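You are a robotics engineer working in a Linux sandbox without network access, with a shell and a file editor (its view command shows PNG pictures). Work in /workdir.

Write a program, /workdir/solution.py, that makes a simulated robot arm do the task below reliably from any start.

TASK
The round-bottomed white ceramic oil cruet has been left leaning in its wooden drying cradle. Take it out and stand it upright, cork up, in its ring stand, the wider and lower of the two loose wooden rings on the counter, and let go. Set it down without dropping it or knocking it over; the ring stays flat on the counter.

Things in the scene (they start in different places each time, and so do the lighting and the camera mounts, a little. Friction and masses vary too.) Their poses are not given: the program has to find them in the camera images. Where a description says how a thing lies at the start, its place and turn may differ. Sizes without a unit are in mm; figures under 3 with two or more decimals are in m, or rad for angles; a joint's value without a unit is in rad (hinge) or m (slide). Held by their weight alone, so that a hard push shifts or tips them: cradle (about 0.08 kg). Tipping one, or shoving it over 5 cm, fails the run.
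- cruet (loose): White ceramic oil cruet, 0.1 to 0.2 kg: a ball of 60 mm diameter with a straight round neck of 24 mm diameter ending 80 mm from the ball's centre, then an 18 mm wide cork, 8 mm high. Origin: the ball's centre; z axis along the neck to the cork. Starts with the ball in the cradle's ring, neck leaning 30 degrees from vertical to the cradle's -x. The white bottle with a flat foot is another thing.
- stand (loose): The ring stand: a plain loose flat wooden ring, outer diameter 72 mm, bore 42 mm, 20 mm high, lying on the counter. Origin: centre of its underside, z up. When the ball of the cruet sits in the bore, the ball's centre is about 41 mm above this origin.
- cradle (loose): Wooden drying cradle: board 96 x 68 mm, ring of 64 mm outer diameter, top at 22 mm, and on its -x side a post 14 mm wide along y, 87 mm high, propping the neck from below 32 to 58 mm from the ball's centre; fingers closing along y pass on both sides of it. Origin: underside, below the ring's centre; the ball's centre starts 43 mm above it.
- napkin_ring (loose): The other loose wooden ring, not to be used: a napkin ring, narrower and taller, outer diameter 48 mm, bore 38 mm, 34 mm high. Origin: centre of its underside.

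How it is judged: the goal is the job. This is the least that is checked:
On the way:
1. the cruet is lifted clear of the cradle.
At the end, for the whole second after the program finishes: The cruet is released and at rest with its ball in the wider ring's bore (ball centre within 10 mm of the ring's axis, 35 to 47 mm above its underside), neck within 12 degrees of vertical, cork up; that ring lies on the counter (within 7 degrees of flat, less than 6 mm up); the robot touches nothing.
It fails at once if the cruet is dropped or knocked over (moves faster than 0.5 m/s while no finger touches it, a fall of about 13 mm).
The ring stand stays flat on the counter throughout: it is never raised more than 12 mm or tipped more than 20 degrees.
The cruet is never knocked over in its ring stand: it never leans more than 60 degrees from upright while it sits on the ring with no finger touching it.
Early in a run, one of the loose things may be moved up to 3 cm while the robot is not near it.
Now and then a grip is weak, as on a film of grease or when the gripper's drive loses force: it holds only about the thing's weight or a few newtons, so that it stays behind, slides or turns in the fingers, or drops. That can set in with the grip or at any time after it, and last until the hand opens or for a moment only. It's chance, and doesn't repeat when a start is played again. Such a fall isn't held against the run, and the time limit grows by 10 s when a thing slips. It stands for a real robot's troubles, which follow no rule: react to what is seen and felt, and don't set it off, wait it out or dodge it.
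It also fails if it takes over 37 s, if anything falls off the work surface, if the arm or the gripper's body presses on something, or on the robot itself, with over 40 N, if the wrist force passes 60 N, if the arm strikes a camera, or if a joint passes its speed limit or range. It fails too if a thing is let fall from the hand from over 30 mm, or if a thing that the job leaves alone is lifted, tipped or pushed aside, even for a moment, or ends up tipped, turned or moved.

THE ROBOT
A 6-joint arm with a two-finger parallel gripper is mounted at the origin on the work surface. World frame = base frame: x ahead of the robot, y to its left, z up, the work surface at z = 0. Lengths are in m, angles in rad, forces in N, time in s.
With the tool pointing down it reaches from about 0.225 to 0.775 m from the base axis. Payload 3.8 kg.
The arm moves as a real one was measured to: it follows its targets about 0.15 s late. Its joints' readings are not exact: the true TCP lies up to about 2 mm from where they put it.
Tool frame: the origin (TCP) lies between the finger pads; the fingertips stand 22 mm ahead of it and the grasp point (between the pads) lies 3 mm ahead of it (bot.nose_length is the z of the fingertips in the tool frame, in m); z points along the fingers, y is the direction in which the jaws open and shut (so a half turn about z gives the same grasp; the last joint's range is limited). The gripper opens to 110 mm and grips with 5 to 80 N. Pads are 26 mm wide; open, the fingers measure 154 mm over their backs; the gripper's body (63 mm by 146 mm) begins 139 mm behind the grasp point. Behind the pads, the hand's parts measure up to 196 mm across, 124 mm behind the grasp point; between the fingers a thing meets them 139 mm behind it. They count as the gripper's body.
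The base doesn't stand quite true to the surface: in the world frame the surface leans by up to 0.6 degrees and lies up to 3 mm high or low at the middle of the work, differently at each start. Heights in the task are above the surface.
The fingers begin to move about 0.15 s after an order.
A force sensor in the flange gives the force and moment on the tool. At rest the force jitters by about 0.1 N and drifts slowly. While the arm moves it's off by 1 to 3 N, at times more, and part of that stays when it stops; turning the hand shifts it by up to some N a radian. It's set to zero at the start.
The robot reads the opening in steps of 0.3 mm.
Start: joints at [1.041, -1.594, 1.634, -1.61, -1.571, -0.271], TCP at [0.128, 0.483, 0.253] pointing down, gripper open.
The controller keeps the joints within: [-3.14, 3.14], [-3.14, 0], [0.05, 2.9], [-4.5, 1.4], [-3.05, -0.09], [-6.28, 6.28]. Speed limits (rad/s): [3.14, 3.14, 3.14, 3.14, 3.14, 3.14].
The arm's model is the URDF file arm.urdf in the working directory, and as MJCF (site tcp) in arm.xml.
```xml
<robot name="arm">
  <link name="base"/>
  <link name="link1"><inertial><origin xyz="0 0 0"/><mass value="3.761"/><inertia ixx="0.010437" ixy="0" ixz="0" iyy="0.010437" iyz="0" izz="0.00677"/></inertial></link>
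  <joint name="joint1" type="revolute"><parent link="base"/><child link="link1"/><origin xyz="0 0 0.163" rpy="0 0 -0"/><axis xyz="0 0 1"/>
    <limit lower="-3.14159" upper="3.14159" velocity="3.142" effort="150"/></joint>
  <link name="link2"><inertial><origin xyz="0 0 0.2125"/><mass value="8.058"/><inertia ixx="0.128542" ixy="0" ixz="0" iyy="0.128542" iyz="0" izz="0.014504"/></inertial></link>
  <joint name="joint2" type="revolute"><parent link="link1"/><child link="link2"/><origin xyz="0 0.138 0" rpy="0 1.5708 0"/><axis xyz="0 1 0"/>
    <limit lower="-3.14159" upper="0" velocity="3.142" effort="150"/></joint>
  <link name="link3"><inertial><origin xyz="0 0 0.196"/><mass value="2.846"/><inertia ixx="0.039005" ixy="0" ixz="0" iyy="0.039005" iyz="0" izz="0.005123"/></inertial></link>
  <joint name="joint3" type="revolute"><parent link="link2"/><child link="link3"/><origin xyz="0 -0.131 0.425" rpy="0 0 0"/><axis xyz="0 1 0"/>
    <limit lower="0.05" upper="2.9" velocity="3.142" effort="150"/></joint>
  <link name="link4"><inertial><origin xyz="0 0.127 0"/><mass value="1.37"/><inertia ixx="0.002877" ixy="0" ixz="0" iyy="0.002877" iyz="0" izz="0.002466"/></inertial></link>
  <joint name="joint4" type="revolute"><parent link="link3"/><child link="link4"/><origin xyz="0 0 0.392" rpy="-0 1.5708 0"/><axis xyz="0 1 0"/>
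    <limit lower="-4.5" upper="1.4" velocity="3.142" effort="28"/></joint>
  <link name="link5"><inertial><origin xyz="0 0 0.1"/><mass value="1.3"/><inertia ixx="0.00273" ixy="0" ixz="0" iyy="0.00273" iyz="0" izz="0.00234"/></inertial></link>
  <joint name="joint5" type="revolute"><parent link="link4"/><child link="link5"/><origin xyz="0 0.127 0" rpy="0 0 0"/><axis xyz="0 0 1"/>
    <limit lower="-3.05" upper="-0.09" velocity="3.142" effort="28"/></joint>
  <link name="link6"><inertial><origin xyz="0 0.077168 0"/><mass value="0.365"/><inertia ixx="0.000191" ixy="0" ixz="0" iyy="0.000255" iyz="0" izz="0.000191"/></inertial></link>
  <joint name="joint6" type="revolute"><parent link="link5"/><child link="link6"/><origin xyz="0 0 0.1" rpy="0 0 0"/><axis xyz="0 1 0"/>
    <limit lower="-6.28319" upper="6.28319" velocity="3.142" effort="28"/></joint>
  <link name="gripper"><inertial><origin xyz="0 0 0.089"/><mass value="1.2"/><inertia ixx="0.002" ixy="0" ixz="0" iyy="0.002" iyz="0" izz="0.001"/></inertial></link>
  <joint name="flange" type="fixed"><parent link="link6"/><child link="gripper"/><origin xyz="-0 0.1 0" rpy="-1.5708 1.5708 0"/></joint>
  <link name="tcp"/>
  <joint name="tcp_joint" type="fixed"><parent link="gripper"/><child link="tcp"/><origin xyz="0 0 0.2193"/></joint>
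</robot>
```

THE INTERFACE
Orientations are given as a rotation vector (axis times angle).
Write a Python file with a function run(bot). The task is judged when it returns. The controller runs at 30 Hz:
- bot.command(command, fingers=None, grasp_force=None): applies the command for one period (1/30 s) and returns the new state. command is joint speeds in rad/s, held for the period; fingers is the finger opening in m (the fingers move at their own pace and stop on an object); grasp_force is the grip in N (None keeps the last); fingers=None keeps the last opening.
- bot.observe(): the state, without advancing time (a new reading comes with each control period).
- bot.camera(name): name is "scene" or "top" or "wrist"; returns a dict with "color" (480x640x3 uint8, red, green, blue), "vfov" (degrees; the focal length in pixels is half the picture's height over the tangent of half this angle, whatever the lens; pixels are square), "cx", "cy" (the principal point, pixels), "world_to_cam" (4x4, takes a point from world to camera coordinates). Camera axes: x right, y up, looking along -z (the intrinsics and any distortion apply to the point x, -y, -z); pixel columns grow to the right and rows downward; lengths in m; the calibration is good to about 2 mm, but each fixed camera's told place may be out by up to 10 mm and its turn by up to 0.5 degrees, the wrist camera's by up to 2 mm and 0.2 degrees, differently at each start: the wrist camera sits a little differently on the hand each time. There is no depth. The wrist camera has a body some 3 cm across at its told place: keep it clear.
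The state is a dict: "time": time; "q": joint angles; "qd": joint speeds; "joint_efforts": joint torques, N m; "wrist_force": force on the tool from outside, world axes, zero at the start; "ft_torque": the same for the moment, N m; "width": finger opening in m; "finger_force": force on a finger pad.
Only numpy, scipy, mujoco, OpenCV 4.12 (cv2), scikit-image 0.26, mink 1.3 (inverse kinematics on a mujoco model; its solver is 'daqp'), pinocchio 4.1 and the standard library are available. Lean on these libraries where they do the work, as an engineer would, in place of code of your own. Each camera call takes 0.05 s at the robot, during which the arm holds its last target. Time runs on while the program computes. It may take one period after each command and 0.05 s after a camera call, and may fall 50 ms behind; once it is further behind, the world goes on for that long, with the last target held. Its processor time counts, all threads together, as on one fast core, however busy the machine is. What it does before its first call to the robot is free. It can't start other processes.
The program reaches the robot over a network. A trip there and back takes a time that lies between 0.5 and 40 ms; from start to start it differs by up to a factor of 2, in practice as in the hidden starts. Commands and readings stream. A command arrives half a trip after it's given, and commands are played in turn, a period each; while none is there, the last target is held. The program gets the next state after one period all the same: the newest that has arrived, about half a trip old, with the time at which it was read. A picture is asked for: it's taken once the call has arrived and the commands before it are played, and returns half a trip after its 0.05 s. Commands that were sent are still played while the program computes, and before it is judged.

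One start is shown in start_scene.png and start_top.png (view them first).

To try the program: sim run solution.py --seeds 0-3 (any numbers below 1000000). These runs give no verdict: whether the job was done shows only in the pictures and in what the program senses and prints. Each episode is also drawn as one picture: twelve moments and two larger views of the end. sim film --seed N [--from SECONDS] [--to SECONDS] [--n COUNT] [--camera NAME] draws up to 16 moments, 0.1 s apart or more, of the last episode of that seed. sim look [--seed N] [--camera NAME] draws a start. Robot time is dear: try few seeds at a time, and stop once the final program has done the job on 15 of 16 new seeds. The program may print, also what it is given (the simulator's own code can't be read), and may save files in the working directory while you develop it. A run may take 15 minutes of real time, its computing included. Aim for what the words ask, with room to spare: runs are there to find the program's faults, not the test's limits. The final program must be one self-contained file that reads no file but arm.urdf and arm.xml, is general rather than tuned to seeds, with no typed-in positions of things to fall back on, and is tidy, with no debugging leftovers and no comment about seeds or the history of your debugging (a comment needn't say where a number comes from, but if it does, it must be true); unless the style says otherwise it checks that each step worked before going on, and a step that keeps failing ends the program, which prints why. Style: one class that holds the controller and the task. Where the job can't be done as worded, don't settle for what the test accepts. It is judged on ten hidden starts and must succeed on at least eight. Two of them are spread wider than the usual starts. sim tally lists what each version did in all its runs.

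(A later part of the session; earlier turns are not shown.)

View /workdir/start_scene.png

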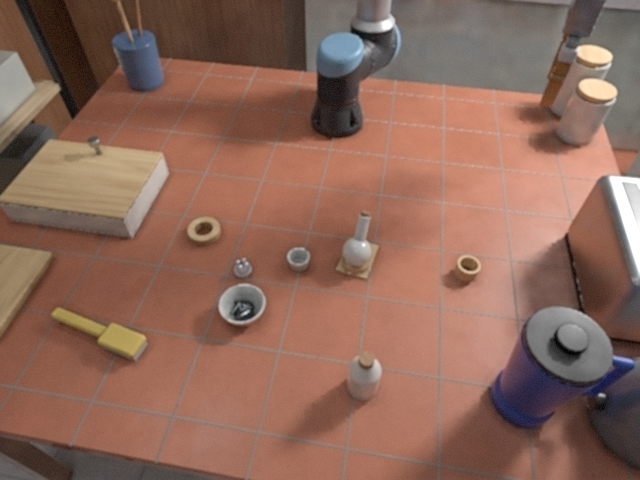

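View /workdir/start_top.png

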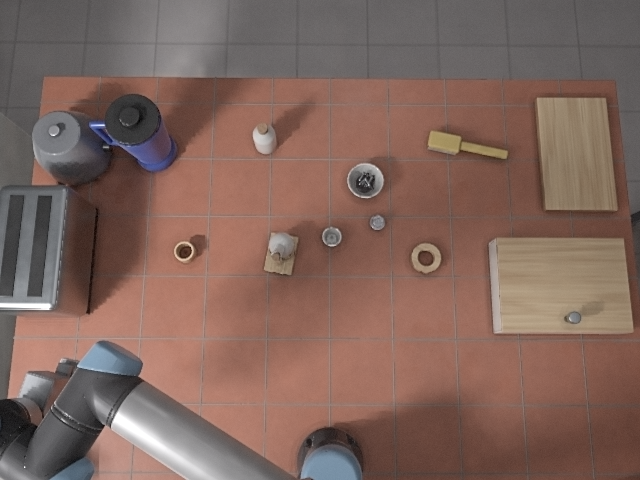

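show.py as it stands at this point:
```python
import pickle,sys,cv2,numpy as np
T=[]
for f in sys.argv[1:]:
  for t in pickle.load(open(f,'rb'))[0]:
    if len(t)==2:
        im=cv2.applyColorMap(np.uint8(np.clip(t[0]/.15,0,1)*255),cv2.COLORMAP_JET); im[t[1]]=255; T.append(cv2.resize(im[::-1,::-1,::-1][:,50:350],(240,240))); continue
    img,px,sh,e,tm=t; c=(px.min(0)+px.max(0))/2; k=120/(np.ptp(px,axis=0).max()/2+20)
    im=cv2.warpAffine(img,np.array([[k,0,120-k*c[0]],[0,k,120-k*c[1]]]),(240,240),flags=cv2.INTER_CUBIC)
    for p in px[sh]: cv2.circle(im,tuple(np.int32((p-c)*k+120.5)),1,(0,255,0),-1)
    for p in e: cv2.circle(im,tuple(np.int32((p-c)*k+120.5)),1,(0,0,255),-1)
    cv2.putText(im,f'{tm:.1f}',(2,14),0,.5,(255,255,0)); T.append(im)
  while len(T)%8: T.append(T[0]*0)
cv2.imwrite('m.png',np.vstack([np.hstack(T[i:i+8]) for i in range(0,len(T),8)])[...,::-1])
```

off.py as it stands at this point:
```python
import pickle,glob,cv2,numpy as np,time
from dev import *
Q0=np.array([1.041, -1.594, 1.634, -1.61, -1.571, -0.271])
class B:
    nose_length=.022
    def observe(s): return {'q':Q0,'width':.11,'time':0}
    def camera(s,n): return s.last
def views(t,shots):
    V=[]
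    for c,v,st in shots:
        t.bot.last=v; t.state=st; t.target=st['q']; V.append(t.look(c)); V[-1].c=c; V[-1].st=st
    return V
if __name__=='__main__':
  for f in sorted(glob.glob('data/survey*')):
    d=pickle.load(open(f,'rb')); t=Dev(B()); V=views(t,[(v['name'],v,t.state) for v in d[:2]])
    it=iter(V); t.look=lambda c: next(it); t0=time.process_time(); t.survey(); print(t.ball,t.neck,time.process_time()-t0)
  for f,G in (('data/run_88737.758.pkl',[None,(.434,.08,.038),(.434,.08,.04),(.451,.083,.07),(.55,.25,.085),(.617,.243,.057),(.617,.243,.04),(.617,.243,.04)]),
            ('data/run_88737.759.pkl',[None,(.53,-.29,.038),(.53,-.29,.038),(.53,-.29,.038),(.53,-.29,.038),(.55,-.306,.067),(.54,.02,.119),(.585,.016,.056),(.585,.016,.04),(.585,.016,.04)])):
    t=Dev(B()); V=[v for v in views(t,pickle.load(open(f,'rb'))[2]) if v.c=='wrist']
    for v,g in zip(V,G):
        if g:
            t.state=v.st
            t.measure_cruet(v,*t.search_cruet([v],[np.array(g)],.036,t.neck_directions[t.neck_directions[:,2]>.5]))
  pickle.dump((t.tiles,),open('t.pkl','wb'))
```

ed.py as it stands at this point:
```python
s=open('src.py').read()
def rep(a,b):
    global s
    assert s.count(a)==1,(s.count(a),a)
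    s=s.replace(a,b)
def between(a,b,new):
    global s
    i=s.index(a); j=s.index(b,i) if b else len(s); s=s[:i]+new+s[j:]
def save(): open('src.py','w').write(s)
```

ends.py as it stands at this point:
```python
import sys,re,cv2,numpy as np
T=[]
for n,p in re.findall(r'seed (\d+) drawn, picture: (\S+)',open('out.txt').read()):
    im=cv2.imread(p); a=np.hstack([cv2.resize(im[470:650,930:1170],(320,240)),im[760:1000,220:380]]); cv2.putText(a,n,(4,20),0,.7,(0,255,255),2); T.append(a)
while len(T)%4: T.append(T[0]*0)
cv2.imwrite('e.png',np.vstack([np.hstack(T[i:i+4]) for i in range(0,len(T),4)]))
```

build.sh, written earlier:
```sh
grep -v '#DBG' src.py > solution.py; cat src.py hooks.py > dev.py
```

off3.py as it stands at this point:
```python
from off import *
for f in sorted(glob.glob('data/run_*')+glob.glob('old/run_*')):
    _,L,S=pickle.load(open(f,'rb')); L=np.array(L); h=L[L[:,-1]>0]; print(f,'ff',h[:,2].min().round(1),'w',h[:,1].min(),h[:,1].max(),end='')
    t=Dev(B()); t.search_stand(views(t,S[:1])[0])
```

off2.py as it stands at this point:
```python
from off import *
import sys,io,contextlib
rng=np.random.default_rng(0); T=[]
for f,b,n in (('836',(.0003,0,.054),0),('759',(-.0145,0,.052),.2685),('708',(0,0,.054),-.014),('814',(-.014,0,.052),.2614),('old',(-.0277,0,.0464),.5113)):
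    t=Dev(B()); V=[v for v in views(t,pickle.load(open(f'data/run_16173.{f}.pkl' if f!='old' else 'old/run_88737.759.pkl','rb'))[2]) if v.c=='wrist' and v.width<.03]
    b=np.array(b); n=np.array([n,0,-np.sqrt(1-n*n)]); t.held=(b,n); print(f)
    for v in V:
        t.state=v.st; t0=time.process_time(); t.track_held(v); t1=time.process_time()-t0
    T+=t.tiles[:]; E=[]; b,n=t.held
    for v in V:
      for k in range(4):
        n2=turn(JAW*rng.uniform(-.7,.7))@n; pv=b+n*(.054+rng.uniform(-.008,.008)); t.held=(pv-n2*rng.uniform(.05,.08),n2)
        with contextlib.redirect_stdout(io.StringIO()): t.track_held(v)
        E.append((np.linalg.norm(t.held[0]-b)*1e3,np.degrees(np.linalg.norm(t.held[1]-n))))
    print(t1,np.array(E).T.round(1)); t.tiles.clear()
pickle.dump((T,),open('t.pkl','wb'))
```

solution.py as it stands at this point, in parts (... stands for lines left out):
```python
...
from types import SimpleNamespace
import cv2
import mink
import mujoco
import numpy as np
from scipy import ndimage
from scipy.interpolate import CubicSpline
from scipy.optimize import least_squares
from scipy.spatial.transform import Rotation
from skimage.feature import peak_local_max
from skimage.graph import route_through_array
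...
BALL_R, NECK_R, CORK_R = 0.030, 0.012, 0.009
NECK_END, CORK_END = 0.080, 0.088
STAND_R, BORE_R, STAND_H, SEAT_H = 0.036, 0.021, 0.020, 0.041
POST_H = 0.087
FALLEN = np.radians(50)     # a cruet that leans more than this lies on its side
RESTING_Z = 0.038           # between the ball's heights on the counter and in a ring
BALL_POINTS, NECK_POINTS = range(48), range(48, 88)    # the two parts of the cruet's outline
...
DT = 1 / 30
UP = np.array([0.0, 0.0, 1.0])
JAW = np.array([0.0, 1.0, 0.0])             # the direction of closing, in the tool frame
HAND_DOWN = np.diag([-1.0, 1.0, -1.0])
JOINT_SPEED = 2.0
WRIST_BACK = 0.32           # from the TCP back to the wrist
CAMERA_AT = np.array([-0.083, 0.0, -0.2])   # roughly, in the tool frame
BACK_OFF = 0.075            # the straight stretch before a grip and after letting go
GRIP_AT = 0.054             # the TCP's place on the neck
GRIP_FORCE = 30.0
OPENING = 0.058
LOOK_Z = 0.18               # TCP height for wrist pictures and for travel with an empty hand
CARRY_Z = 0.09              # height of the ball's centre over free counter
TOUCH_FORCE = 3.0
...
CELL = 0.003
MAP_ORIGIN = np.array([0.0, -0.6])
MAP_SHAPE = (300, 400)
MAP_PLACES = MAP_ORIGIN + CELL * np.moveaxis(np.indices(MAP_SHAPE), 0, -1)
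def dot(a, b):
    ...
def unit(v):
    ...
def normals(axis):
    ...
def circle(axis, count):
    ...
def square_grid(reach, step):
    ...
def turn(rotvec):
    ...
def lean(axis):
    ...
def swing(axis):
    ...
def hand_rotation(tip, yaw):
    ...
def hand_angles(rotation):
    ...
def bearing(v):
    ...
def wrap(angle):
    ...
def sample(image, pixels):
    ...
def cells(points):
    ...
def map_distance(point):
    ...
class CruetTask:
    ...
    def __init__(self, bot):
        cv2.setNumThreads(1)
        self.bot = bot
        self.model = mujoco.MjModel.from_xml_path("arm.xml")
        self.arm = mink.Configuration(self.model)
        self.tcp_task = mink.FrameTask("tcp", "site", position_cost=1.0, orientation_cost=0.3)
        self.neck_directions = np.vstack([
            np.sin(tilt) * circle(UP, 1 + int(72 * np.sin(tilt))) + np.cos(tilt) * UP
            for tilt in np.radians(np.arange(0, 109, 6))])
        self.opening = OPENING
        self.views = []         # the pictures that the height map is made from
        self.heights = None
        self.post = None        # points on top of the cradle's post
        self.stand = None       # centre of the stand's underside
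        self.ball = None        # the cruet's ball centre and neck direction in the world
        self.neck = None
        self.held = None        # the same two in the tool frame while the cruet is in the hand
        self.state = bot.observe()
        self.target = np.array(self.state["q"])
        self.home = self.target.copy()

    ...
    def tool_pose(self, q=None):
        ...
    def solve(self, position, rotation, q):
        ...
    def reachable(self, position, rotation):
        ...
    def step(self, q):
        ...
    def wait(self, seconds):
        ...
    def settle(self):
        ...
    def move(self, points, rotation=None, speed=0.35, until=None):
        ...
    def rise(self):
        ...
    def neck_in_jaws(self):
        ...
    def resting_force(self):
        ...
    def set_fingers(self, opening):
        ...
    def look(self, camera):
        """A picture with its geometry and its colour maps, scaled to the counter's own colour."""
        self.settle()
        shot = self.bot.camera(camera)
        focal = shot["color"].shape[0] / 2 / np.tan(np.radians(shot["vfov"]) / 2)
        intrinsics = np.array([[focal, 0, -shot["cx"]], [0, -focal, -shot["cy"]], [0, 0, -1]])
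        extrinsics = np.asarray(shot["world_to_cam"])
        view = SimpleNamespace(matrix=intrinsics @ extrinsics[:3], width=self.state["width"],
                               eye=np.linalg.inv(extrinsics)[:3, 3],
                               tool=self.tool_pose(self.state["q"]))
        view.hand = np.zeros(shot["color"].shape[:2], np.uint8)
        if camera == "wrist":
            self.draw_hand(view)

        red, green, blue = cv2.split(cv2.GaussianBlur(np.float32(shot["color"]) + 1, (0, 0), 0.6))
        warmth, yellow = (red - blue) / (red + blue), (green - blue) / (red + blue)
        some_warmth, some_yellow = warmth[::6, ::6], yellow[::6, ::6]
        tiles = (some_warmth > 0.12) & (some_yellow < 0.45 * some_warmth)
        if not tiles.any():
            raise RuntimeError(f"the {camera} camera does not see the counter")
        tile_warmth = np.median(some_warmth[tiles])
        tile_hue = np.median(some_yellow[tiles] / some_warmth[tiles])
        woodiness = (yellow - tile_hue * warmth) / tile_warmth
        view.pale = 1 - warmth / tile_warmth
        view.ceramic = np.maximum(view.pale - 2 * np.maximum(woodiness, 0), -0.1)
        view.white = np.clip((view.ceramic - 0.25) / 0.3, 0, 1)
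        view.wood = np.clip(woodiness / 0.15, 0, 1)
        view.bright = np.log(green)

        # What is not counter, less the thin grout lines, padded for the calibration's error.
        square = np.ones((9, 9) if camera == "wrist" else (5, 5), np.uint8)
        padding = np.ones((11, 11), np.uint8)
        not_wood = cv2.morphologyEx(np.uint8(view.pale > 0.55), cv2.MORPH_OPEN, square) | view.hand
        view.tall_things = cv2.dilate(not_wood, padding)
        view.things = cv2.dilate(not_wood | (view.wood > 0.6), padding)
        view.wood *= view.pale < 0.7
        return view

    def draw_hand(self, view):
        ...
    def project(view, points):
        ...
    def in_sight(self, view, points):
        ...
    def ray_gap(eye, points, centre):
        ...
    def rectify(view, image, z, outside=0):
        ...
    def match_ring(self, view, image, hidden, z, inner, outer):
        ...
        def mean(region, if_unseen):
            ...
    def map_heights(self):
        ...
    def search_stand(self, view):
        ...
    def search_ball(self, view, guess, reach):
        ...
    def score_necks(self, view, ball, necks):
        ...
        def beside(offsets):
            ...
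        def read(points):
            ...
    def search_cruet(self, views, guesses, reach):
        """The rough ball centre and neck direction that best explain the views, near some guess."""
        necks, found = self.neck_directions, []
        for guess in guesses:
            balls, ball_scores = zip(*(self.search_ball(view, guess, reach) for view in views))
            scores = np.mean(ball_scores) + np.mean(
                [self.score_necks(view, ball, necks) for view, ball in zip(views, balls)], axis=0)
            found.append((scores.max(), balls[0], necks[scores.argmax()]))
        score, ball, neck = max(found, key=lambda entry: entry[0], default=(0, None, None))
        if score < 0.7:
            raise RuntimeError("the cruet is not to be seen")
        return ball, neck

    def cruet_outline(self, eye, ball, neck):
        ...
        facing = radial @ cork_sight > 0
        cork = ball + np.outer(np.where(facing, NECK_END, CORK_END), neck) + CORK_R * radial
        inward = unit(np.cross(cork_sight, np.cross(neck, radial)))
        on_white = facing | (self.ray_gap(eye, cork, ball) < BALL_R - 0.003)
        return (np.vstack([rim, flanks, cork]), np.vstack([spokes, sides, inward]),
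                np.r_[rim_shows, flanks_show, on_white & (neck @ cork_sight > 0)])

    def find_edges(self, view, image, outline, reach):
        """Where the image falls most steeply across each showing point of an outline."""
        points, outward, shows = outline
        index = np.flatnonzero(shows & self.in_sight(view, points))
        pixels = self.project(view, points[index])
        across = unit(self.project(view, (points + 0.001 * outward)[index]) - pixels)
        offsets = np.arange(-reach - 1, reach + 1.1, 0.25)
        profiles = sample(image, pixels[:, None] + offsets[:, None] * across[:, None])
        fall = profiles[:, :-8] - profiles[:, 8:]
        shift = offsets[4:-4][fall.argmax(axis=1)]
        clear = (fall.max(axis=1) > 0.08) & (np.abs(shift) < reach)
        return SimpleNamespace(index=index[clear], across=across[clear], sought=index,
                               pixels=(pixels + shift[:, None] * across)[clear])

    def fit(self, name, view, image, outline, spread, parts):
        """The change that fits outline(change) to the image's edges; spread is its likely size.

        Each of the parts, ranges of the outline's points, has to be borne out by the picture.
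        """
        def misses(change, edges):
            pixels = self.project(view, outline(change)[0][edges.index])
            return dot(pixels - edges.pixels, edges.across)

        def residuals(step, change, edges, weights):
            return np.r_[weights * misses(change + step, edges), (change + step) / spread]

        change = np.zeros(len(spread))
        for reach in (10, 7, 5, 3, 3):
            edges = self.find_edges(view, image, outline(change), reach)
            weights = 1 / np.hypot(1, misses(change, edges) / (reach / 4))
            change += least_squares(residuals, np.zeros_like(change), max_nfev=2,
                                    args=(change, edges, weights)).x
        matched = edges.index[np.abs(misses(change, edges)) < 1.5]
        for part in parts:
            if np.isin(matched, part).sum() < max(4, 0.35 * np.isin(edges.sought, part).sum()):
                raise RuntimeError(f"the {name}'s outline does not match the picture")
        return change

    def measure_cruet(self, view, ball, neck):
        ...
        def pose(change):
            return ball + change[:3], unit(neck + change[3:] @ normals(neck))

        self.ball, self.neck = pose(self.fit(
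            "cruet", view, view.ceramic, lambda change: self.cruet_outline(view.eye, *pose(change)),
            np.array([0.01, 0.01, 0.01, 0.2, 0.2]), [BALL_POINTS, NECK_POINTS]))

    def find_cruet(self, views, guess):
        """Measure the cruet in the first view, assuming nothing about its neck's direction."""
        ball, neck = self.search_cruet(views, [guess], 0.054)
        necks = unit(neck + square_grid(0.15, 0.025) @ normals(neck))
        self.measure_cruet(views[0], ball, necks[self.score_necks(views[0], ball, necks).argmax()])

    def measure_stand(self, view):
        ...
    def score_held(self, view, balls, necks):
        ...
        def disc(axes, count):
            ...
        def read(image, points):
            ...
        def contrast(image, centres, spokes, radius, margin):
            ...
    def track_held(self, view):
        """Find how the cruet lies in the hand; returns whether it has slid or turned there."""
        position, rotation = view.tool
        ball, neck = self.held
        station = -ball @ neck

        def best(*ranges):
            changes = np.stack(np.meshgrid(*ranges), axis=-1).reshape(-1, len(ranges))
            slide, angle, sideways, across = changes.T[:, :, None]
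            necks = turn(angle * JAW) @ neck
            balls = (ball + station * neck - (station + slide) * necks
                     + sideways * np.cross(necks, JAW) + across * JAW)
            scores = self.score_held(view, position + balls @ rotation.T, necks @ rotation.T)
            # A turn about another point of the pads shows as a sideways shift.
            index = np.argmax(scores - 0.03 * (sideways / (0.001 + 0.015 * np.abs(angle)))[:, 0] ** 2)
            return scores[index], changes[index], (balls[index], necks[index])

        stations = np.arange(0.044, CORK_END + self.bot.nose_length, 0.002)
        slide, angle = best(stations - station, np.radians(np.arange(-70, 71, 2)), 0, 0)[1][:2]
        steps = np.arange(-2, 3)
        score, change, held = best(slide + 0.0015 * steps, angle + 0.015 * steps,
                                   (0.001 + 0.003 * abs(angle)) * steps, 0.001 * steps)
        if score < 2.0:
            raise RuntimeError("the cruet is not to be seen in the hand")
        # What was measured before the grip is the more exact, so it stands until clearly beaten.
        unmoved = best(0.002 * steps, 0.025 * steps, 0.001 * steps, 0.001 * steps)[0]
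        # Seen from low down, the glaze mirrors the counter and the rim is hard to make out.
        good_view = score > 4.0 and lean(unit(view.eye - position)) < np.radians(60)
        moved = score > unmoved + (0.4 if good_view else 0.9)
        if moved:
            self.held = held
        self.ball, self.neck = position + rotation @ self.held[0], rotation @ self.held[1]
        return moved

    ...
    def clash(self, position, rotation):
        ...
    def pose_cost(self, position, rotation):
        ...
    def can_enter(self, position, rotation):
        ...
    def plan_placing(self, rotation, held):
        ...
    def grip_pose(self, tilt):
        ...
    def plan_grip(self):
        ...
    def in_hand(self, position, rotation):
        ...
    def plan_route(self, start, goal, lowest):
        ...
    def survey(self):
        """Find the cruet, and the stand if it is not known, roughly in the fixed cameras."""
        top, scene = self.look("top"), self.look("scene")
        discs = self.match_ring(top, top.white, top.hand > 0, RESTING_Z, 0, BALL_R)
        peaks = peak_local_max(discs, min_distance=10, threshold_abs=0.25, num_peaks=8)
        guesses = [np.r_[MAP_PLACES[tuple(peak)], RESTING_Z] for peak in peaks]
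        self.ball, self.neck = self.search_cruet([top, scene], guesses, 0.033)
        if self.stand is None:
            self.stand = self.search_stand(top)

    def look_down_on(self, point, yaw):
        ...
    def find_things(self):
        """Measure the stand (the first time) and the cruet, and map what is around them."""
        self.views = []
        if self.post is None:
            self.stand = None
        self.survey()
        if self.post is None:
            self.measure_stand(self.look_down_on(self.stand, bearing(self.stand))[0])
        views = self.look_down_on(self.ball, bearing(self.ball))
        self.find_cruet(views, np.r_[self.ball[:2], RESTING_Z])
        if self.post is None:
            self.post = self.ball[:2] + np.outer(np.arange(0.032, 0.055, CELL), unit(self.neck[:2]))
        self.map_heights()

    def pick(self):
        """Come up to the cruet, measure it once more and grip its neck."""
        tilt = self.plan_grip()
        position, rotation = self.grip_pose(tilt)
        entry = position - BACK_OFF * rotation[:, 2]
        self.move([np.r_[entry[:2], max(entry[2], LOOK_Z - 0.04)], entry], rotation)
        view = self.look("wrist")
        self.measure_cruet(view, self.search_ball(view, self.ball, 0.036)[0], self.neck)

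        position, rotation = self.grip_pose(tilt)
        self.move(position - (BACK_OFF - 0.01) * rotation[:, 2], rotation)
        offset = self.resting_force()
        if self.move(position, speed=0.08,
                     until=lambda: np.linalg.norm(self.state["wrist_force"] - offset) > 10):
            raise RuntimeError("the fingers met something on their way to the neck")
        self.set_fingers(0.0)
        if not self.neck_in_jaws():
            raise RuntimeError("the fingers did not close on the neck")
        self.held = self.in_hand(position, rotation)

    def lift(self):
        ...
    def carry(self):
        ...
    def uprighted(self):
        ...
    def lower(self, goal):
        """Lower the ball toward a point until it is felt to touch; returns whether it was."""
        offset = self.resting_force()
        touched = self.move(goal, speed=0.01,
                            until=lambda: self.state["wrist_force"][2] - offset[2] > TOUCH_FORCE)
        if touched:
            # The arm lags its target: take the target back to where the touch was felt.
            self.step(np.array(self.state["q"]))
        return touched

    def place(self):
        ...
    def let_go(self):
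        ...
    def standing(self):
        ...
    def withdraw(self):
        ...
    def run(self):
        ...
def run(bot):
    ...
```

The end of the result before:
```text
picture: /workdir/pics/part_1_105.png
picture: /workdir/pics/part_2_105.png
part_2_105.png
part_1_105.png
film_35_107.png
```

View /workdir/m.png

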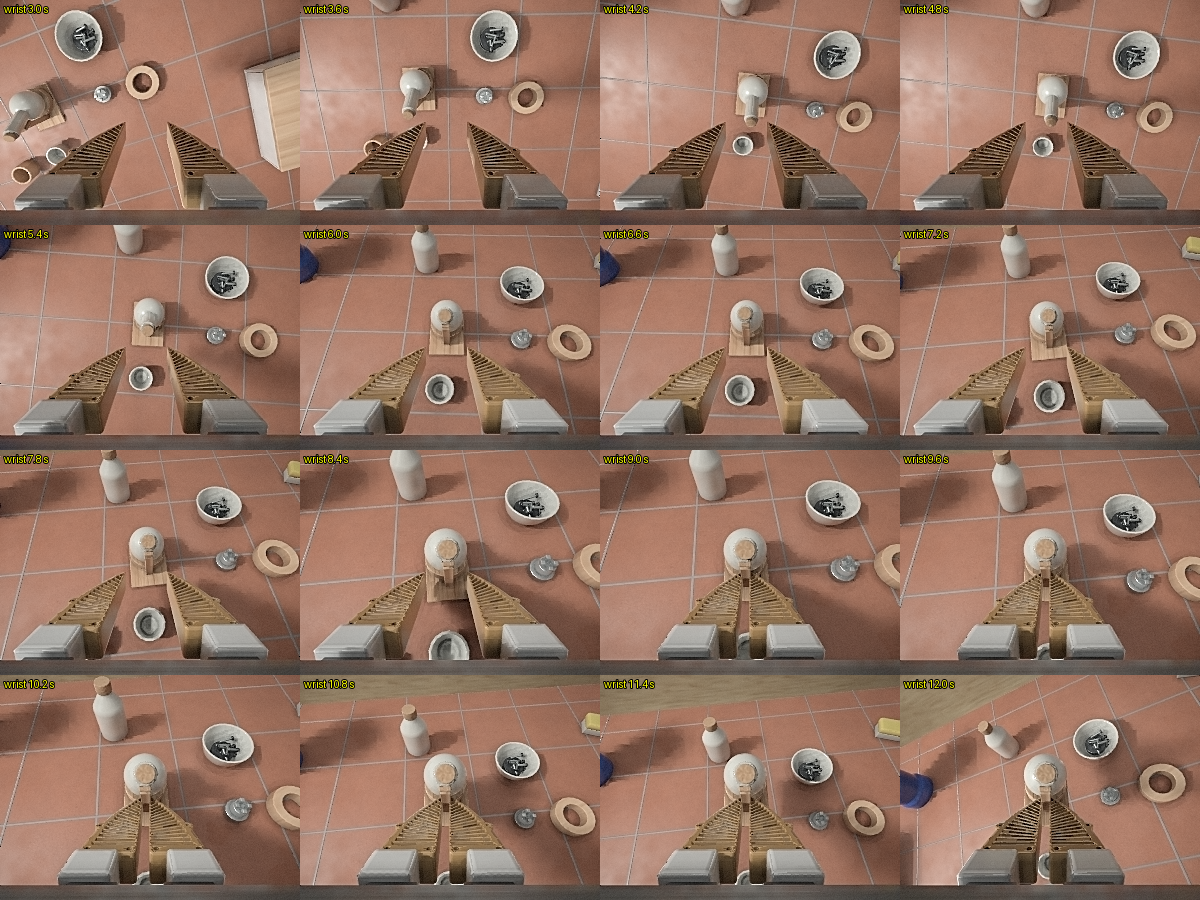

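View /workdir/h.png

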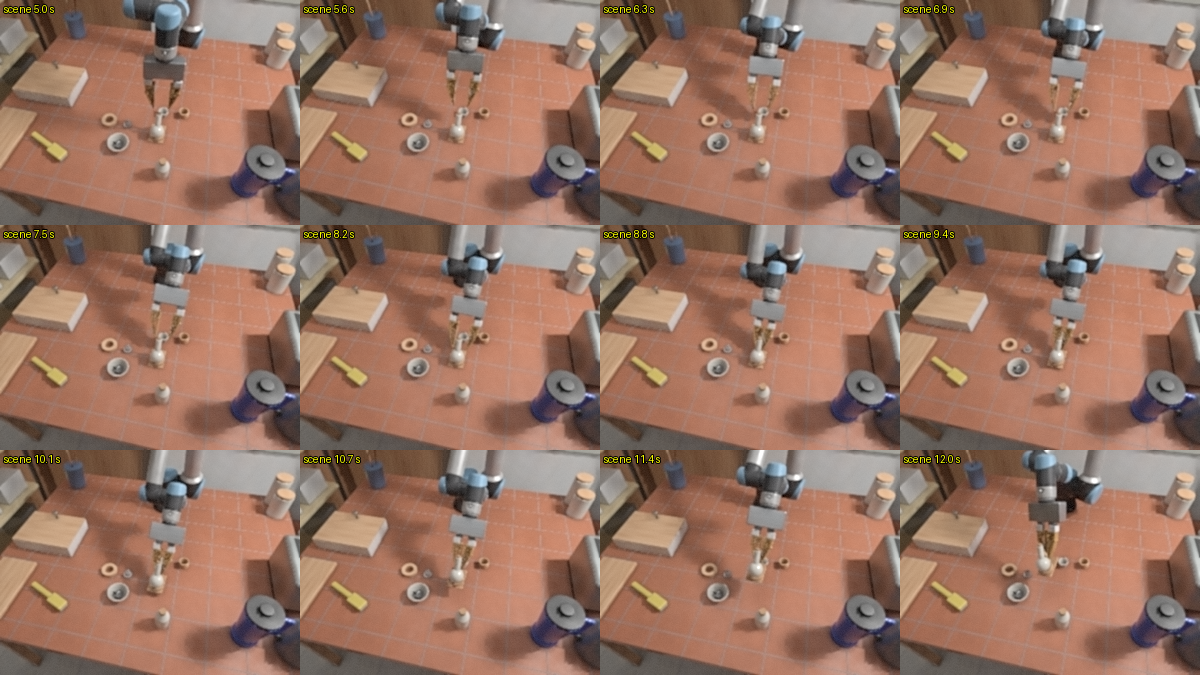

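```bash
cd /workdir; mv data/run_* old/; sed 's/^#EXTRA/    def lift(s): raise SystemExit/' dev.py > t_stop.py; sim run t_stop.py --seeds 105 | head -24; python show.py data/run_*; python - <<'E'
from off import *
t=Dev(B());V=views(t,pickle.load(open(glob.glob('data/run_*')[0],'rb'))[2]);R=[]
it=iter(V); t.look=lambda c: next(it); t.survey()
for v in (V[0],V[1],V[5],V[6],V[8]):
    u,w=np.int32(t.project(v,t.ball+.03*t.neck)); h=70 if v.c=='wrist' else 45
    cm=lambda a:cv2.applyColorMap(np.uint8(np.clip(a,0,1)*255),cv2.COLORMAP_JET)
    R.append(np.vstack([cv2.resize(a[w-h:w+h,u-h:u+h],(384,384),interpolation=cv2.INTER_CUBIC) for a in [v.img[...,::-1],cm(v.ceramic),cm(v.wood)]]))
cv2.imwrite('m.png',np.vstack([cv2.imread('m.png'),np.hstack(R)]))
E
```

View /workdir/m.png

```text
seed 105: stopped at 8.81 s: the program stopped with an error, or used up its computing time (8.81 s, 0.23 s of it while the program computed)
  peaks (forces smoothed over 0.04 s; joint_speed as a share of its limit): {'wrist_N': 2.05, 'joint_speed': 0.49}
  printed:
    data/run_18536.880.pkl
       cruet scores [1.0873 0.7215 0.5971]
       stand score 0.38760662 0.10896987
       stand score 0.7155202 0.046093762
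       fit stand [(68, 80)] [-0.0008  0.0024 -0.0021]
    2.72 stand [ 0.5542 -0.1716 -0.0021]
       cruet scores [1.0358]
       fit cruet [(37, 41), (8, 18)] [ 0.0002 -0.0028  0.0037  0.1555  0.0464]
    4.14 cruet [0.5883 0.0632 0.0429] [ 106.1752 -178.2997]
       option 50.0 5.61746047629083 True
       option 40.0 4.034738438847969 True
       option 28.0 4.358064477314443 True
       grip 6.0934615510163885 40.0
       fit cruet [(38, 40), (9, 20)] [-0.0008  0.0004 -0.0023 -0.0546  0.1035]
    6.50 cruet [0.59   0.0636 0.0422] [109.0172 175.3609]
seed 105 drawn, picture: /workdir/pics/film_36_105.png
1 run
   cruet scores [1.0873 0.7215 0.5971]
   stand score 0.38760662 0.10896987
```

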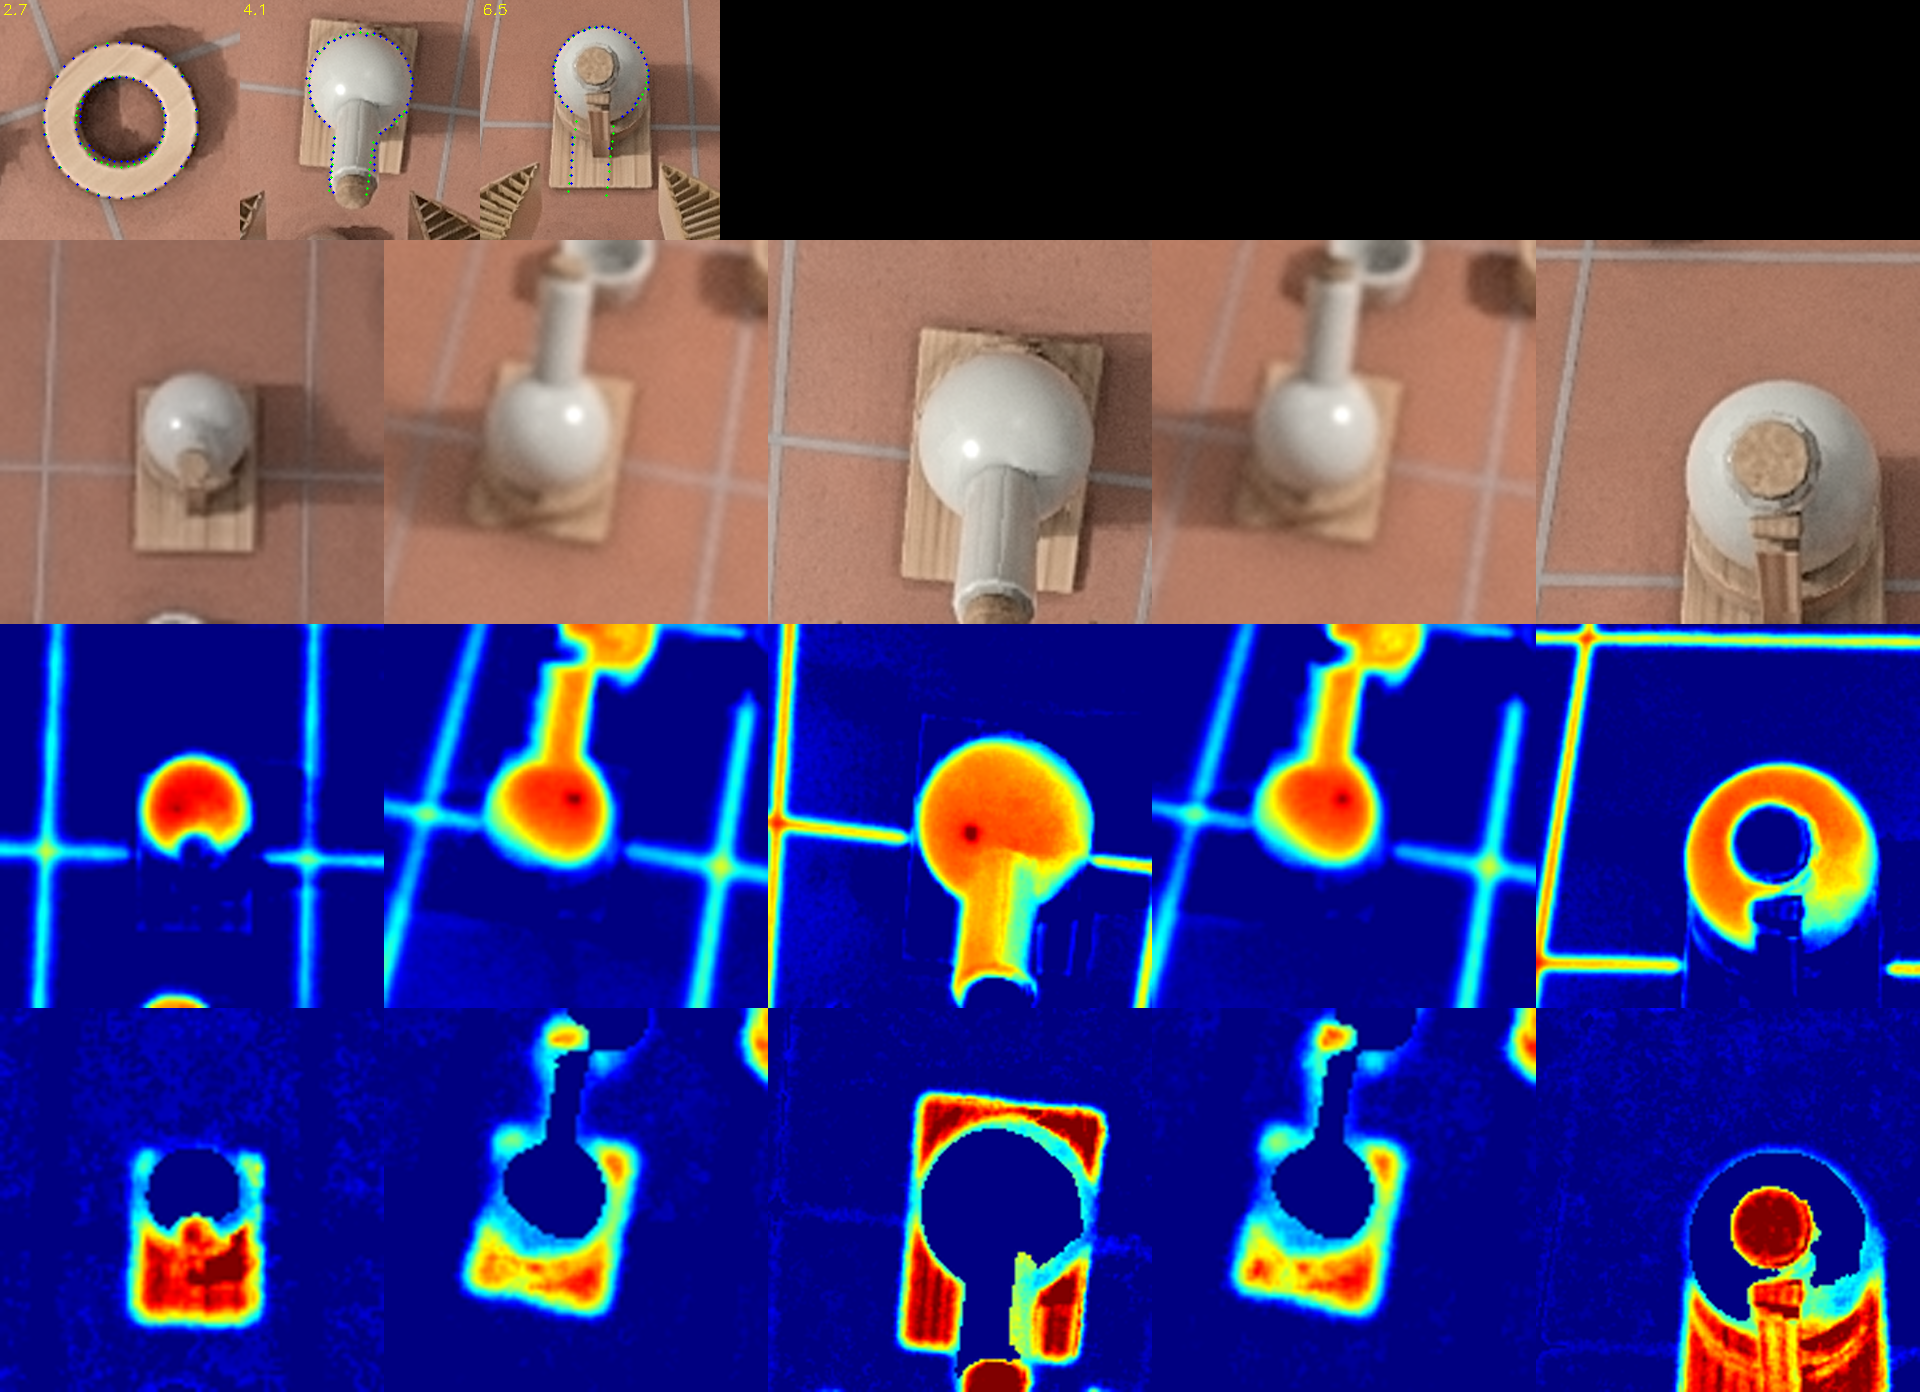

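```bash
cd /workdir; python - <<'E'
from ed import *
rep("def find_edges(self, view, image, outline, reach):","def find_edges(self, view, image, outline, reach):")
rep("clear = (fall.max(axis=1) > 0.08) & (np.abs(shift) < reach)","clear = (fall.max(axis=1) > 0.08) & (profiles.max(axis=1) > 0.25) & (np.abs(shift) < reach)")
rep("view.pale - 2 * np.maximum(woodiness, 0)","view.pale - 2.5 * np.maximum(woodiness - 0.035, 0)")
rep("view.white = np.clip((view.ceramic - 0.25) / 0.3, 0, 1)","view.white = np.clip((view.ceramic - 0.28) / 0.3, 0, 1)")
rep("        necks, found = self.neck_directions, []\n","""        necks, found = self.neck_directions, []
        if self.untouched:
            necks = necks[np.abs(lean(necks.T) - START_LEAN) < LEAN_MARGIN]
""")
rep("FALLEN =","START_LEAN, LEAN_MARGIN = np.radians(30), np.radians(8)\nFALLEN =")
rep("        self.views = []         #","        self.untouched = True   # the cruet still leans in its cradle as it did at the start\n        self.views = []         #")
rep("""[BALL_POINTS, NECK_POINTS]))
""","""[BALL_POINTS, NECK_POINTS]))
        if self.untouched and abs(lean(self.neck) - START_LEAN) > LEAN_MARGIN:
            raise RuntimeError("the cruet's measured lean does not fit its cradle")
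""")
rep("        offset = self.resting_force()\n        if self.move(position,","        offset = self.resting_force()\n        self.untouched = False\n        if self.move(position,")
rep('''"""Measure the cruet in the first view, assuming nothing about its neck's direction."""''','''"""Search all the views for the neck's direction, then measure the cruet in the first."""''')
rep("            self.stand = self.search_stand(top)\n","            self.stand = self.search_stand(top)\n        return top\n")
rep('''"""Find the cruet, and the stand if it is not known, roughly in the fixed cameras."""''','''"""Roughly find the cruet, and the stand if it is not known; returns the top picture."""''')
rep("        self.survey()\n","        top = self.survey()\n")
rep("self.find_cruet(views, np.r_","self.find_cruet([*views, top], np.r_")
rep('''        if not self.neck_in_jaws():
            raise RuntimeError("the fingers did not''','''        if abs(self.state["width"] - 2 * NECK_R) > 0.005:
            raise RuntimeError("the fingers did not''')
rep("if score < 2.0:","if score < 2.5:")
save()
E
sh build.sh; cat > off7.py <<'E'
from off import *
import io,contextlib,re
for f in sorted(glob.glob('data/run_*')+glob.glob('old/run_*')):
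    _,L,S=pickle.load(open(f,'rb')); t=Dev(B()); V=views(t,S); seq=''.join(v.c[0] for v in V); t.move=lambda *a,**k:None; t.rise=lambda:None
    o=io.StringIO()
    with contextlib.redirect_stdout(o):
      for m in re.finditer('^tswstwstw|(?<=[wst])tswstw',seq):
        it=iter(V[m.start():]); t.look=lambda c: next(it)
        try:
            t.find_things(); v=next(it); t.measure_cruet(v,t.search_ball(v,t.ball,.036)[0],t.neck)
        except RuntimeError as e: print('ERR',e)
        t.untouched=False
      if seq.endswith('wws'):
        p,r=V[-2].tool; g=p+r[:,2]*.075-UP*.054
        try: t.find_cruet(V[-2:],g)
        except RuntimeError as e: print('ERR',e)
    o=o.getvalue(); print(f[-13:-4],re.findall(r'scores \[(\S{1,4})\S* +(\S{1,4})\S* +\S+',o)[:2],' '.join(a+'/'+b for a,b in re.findall(r'\), \((\d+), (\d+)',o)),[round(float(x)) for x in re.findall(r'cruet \[.*\] \[ *(\S+) +\S+ *\]\n',o)],re.findall('ERR.*',o))
E
python off7.py; sed -i "s#f'data/run_16173#f'old/run_16173#" off2.py; python off2.py | grep -v "^ \[\|\[\[" | cut -c1-55 | paste - - | head -40
```

```text
18536.880 [('1.12', '0.52')] 19/24 20/20 [31, 30] []
16173.708 [('1.16', '0.53')] 19/24 10/10 10/10 [31, 31, 0] []
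16173.759 [('1.23', '0.48')] 20/24 17/20 17/20 [32, 31, 1] []
16173.814 [('1.30', '0.55')] 21/24 19/20 20/20 [31, 31, 0] []
16173.836 [('1.19', '0.59')] 19/24 10/10 10/10 [31, 31, 0] []
16476.251 [('1.07', '0.51')] 17/22 10/10 10/10 [31, 30, 0] []
16476.252 [('1.09', '0.55')] 20/24 9/10 10/10 [31, 31, 1] []
16476.324 [('1.20', '0.56')] 17/22 10/10 9/10 [31, 30, 0] []
16476.406 [('1.31', '0.50')] 21/24 23/24 22/24 [31, 31, 0] []
16499.829 [('1.13', '0.56')] 16/22 17/18 17/20 [31, 30, 0] []
16501.762 [('1.28', '0.62')] 18/22 10/10 11/11 [31, 31, 3] []
16501.796 [('1.26', '0.56')] 21/22 8/10 10/10 [30, 31, 1] []
16506.900 [('1.21', '0.60')] 24/24 10/10 10/10 [31, 31, 2] []
16877.501 [('1.24', '0.52'), ('1.49', '0.63')] 19/22 20/24 18/18 27/28 [30, 31, 98, 103] []
16877.523 [('1.28', '0.60'), ('1.57', '0.66')] 24/24 16/18 20/20 22/22 20/20 28/28 [31, 30, 85, 90, 86, 89] []
16929.087 [('1.28', '0.58'), ('1.29', '0.58')] 24/24 8/10 19/22 9/10 10/10 [31, 31, 30, 31, 1] []
16964.995 [('1.31', '0.59')] 21/22 10/10 12/14 [31, 30, 2] []
17971.523 [('1.25', '0.52'), ('1.55', '0.65')] 20/24 10/10 20/20 28/28 [32, 31, 101, 103] []
17971.525 [('1.27', '0.53')] 23/24 10/10 [31, 31] []
17971.573 [('1.29', '0.55'), ('1.60', '0.63')] 18/22 10/10 18/18 28/28 [31, 31, 105, 105] []
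18005.003 [('1.12', '0.53'), ('1.10', '0.62')] 14/24 10/10 14/22 10/10 9/10 [31, 31, 30, 29, 1] []
88737.758 [('1.33', '0.62')] 22/22 16/16 [30, 29] []
88737.759 [('1.19', '0.59'), ('1.21', '0.60')] 20/24 10/10 24/24 20/24 [31, 31, 31, 31] []
836	7.28 held 5.30 [0.007  0.0199 0.     0.    ] (array([0.
      unmoved 5.33 False	8.51 held 5.40 [ 0.0075 -0.015   0.001   0.001 ] (array
      unmoved 5.33 False	11.53 held 5.09 [0.007 0.015 0.    0.001] (array([0.001
      unmoved 5.1 False	12.86 held 5.08 [0.007 0.015 0.    0.001] (array([0.001
      unmoved 5.07 False	15.06 held 5.24 [0.007 0.015 0.    0.001] (array([0.001
      unmoved 5.21 False	759
6.83 held 5.45 [ 0.0025  0.0349 -0.0011  0.001 ] (array	      unmoved 5.43 False
8.06 held 5.42 [ 0.001   0.0649 -0.0022  0.001 ] (array	      unmoved 5.39 False
10.69 held 4.08 [ 0.005   0.0848 -0.0012  0.001 ] (arra	      unmoved 4.03 False
12.12 held 4.73 [ 0.001   0.0349 -0.0011  0.002 ] (arra	      unmoved 4.75 False
14.62 held 4.54 [0.0035 0.0199 0.0011 0.001 ] (array([-	      unmoved 4.58 False
708	7.06 held 5.24 [-0.0015  0.0499 -0.0011  0.    ] (array
      unmoved 5.23 False	10.53 held 4.50 [0.007  0.0199 0.0011 0.002 ] (array([0
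      unmoved 4.48 False	12.16 held 4.80 [0.004  0.0199 0.     0.    ] (array([0
      unmoved 4.8 False	14.22 held 4.78 [ 0.001   0.0499 -0.0011  0.001 ] (arra
      unmoved 4.74 False	814
8.73 held 5.52 [ 0.0036 -0.015   0.001   0.001 ] (array	      unmoved 5.46 False
9.97 held 5.34 [ 0.0021 -0.015   0.      0.001 ] (array	      unmoved 5.33 False
14.49 held 4.79 [0.0021 0.     0.     0.001 ] (array([-	      unmoved 4.79 False
15.62 held 4.88 [ 0.0021  0.0649 -0.0022  0.002 ] (arra	      unmoved 4.84 False
18.21 held 4.88 [0.0036 0.0349 0.     0.002 ] (array([-	      unmoved 4.86 False
old	17.49 held 5.08 [0.002 0.015 0.    0.001] (array([-0.02
      unmoved 5.08 False	22.48 held 4.85 [ 0.006   0.0848 -0.0012  0.001 ] (arra
      unmoved 4.69 False	25.04 held 5.43 [0.0035 0.0049 0.0011 0.002 ] (array([-
      unmoved 5.37 False	27.68 held 5.46 [0.0035 0.     0.001  0.002 ] (array([-
      unmoved 5.41 False
```

```bash
cd /workdir; sed -i 's/max(4, 0.35 \* np.isin/max(4, 0.4 * np.isin/' src.py; sh build.sh; sim run solution.py --seeds 105 | grep -v "drawn\|printed"; sim run solution.py --seeds 200-207 > out.txt; grep -v "drawn\|printed" out.txt; python ends.py
```

View /workdir/e.png

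```text
seed 105: ran (18.66 s, 0.15 s of it while the program computed)
  peaks (forces smoothed over 0.04 s; joint_speed as a share of its limit): {'wrist_N': 8.97, 'joint_speed': 0.52}
    17.2 s: the cruet stands in its ring, 0.4 degrees from upright and 0.9 mm off centre.
1 run
seed 200: ran (19.67 s, 0.17 s of it while the program computed)
  peaks (forces smoothed over 0.04 s; joint_speed as a share of its limit): {'wrist_N': 6.11, 'joint_speed': 0.52}
    18.3 s: the cruet stands in its ring, 2.7 degrees from upright and 0.5 mm off centre.
seed 201: ran (17.79 s, 0.17 s of it while the program computed)
  peaks (forces smoothed over 0.04 s; joint_speed as a share of its limit): {'wrist_N': 13.44, 'joint_speed': 0.46}
    16.4 s: the cruet stands in its ring, 0.3 degrees from upright and 0.5 mm off centre.
seed 202: ran (17.3 s, 0.15 s of it while the program computed)
  peaks (forces smoothed over 0.04 s; joint_speed as a share of its limit): {'wrist_N': 2.1, 'joint_speed': 0.39}
    15.9 s: the cruet stands in its ring, 4.3 degrees from upright and 2.5 mm off centre.
seed 203: ran (17.35 s, 0.15 s of it while the program computed)
  peaks (forces smoothed over 0.04 s; joint_speed as a share of its limit): {'wrist_N': 9.82, 'joint_speed': 0.52}
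    15.9 s: the cruet stands in its ring, 0.3 degrees from upright and 0.4 mm off centre.
seed 204: ran (18.67 s, 0.13 s of it while the program computed)
  peaks (forces smoothed over 0.04 s; joint_speed as a share of its limit): {'wrist_N': 11.21, 'joint_speed': 0.61}
    17.3 s: the cruet stands in its ring, 0.2 degrees from upright and 0.9 mm off centre.
seed 205: ran (20.05 s, 0.16 s of it while the program computed)
  peaks (forces smoothed over 0.04 s; joint_speed as a share of its limit): {'wrist_N': 7.75, 'joint_speed': 0.53}
    18.6 s: the cruet stands in its ring, 0.7 degrees from upright and 1.2 mm off centre.
seed 206: ran (18.87 s, 0.16 s of it while the program computed)
  peaks (forces smoothed over 0.04 s; joint_speed as a share of its limit): {'wrist_N': 5.76, 'joint_speed': 0.47}
    17.4 s: the cruet stands in its ring, 0.1 degrees from upright and 0.4 mm off centre.
seed 207: ran (17.47 s, 0.16 s of it while the program computed)
  peaks (forces smoothed over 0.04 s; joint_speed as a share of its limit): {'wrist_N': 2.35, 'joint_speed': 0.46}
    16.0 s: the cruet stands in its ring, 1.2 degrees from upright and 1.2 mm off centre.
8 run
```

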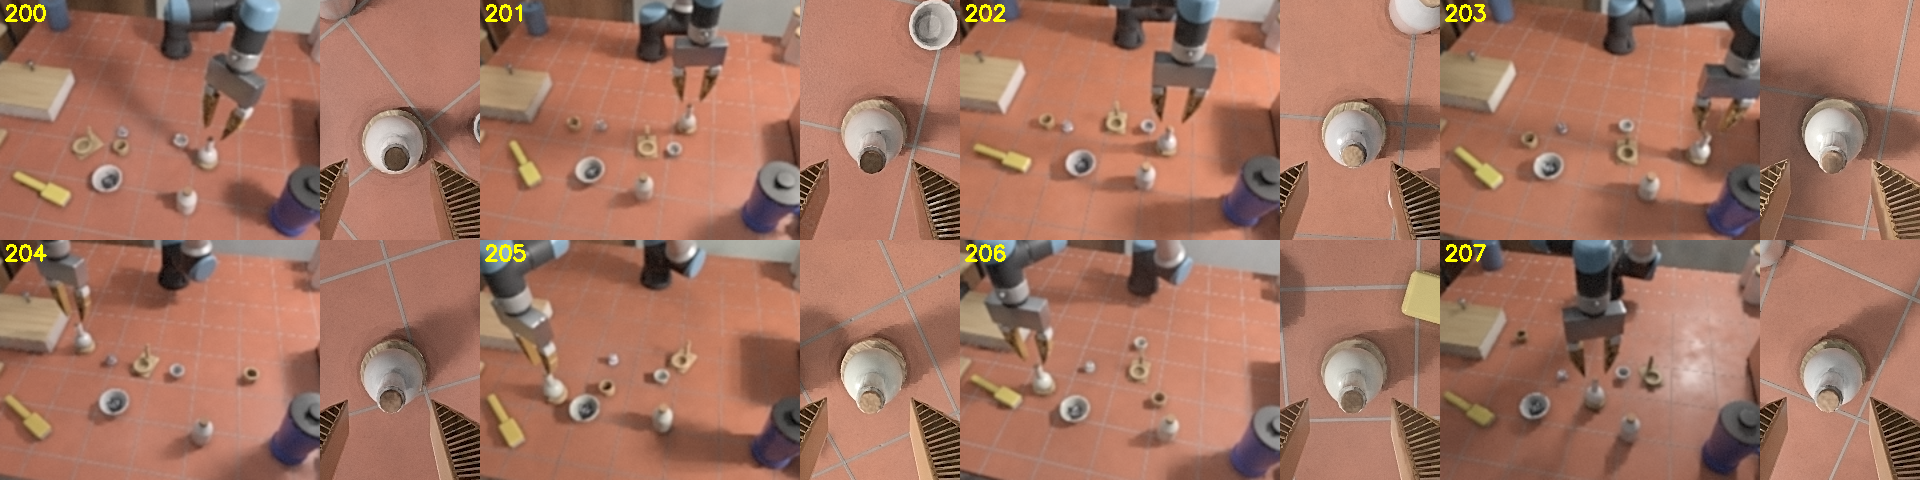

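```bash
cd /workdir; sim run solution.py --seeds 208-215 > out.txt; grep -v "drawn\|printed" out.txt; python ends.py; sim tally | tail -5
```

View /workdir/e.png

```text
seed 208: ran (18.42 s, 0.13 s of it while the program computed)
  peaks (forces smoothed over 0.04 s; joint_speed as a share of its limit): {'wrist_N': 9.53, 'joint_speed': 0.35}
    17.0 s: the cruet stands in its ring, 0.4 degrees from upright and 0.5 mm off centre.
seed 209: ran (17.18 s, 0.17 s of it while the program computed)
  peaks (forces smoothed over 0.04 s; joint_speed as a share of its limit): {'wrist_N': 8.74, 'joint_speed': 0.51}
    15.8 s: the cruet stands in its ring, 0.6 degrees from upright and 0.5 mm off centre.
seed 210: ran (18.84 s, 0.16 s of it while the program computed)
  peaks (forces smoothed over 0.04 s; joint_speed as a share of its limit): {'wrist_N': 12.12, 'joint_speed': 0.58}
    17.4 s: the cruet stands in its ring, 0.3 degrees from upright and 0.4 mm off centre.
seed 211: ran (19.11 s, 0.17 s of it while the program computed)
  peaks (forces smoothed over 0.04 s; joint_speed as a share of its limit): {'wrist_N': 7.83, 'joint_speed': 0.52}
    17.7 s: the cruet stands in its ring, 3.0 degrees from upright and 2.6 mm off centre.
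seed 212: ran (16.77 s, 0.16 s of it while the program computed)
  peaks (forces smoothed over 0.04 s; joint_speed as a share of its limit): {'wrist_N': 12.77, 'joint_speed': 0.41}
    15.3 s: the cruet stands in its ring, 1.5 degrees from upright and 1.3 mm off centre.
seed 213: ran (21.88 s, 0.17 s of it while the program computed)
  peaks (forces smoothed over 0.04 s; joint_speed as a share of its limit): {'wrist_N': 3.08, 'joint_speed': 0.61}
    20.5 s: the cruet stands in its ring, 0.4 degrees from upright and 0.8 mm off centre.
seed 214: ran (19.02 s, 0.17 s of it while the program computed)
  peaks (forces smoothed over 0.04 s; joint_speed as a share of its limit): {'wrist_N': 6.29, 'joint_speed': 0.53}
    17.6 s: the cruet stands in its ring, 0.3 degrees from upright and 0.3 mm off centre.
seed 215: ran (18.97 s, 0.17 s of it while the program computed)
  peaks (forces smoothed over 0.04 s; joint_speed as a share of its limit): {'wrist_N': 4.28, 'joint_speed': 0.58}
    17.6 s: the cruet stands in its ring, 1.1 degrees from upright and 0.4 mm off centre.
8 run
version 9, t_drop.py: 3 runs, on seeds 18-20; peak wrist force 8 N, highest fall 44 mm, largest shift of a thing to be left alone 0 mm
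version 10, t_lift.py: 1 runs, on seeds 21; peak wrist force 6 N, highest fall 0 mm, largest shift of a thing to be left alone 0 mm
version 11, solution.py: 8 runs, on seeds 100-107; peak wrist force 11 N, highest fall 55 mm, largest shift of a thing to be left alone 0 mm
version 12, t_stop.py: 1 runs, on seeds 105; peak wrist force 2 N, highest fall 0 mm, largest shift of a thing to be left alone 0 mm
version 13, solution.py as it stands: 17 runs, on seeds 105,200-215; peak wrist force 13 N, highest fall 0 mm, largest shift of a thing to be left alone 0 mm
```

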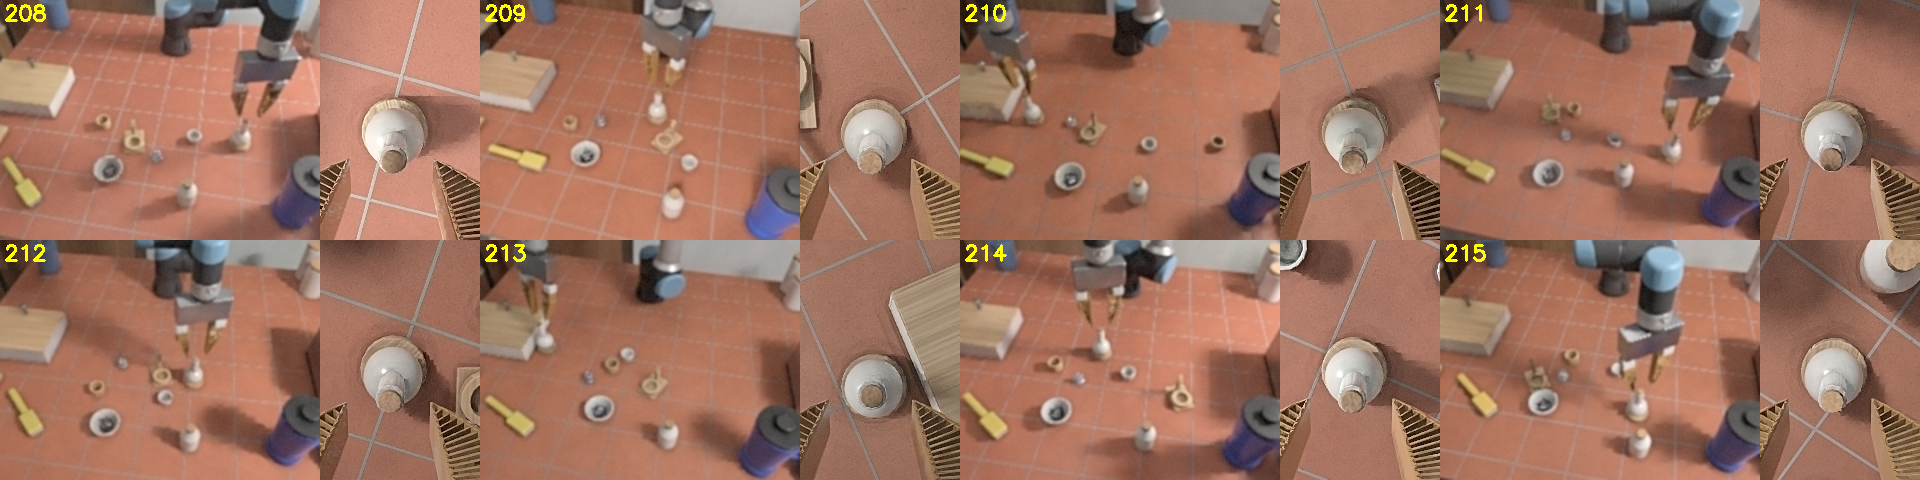

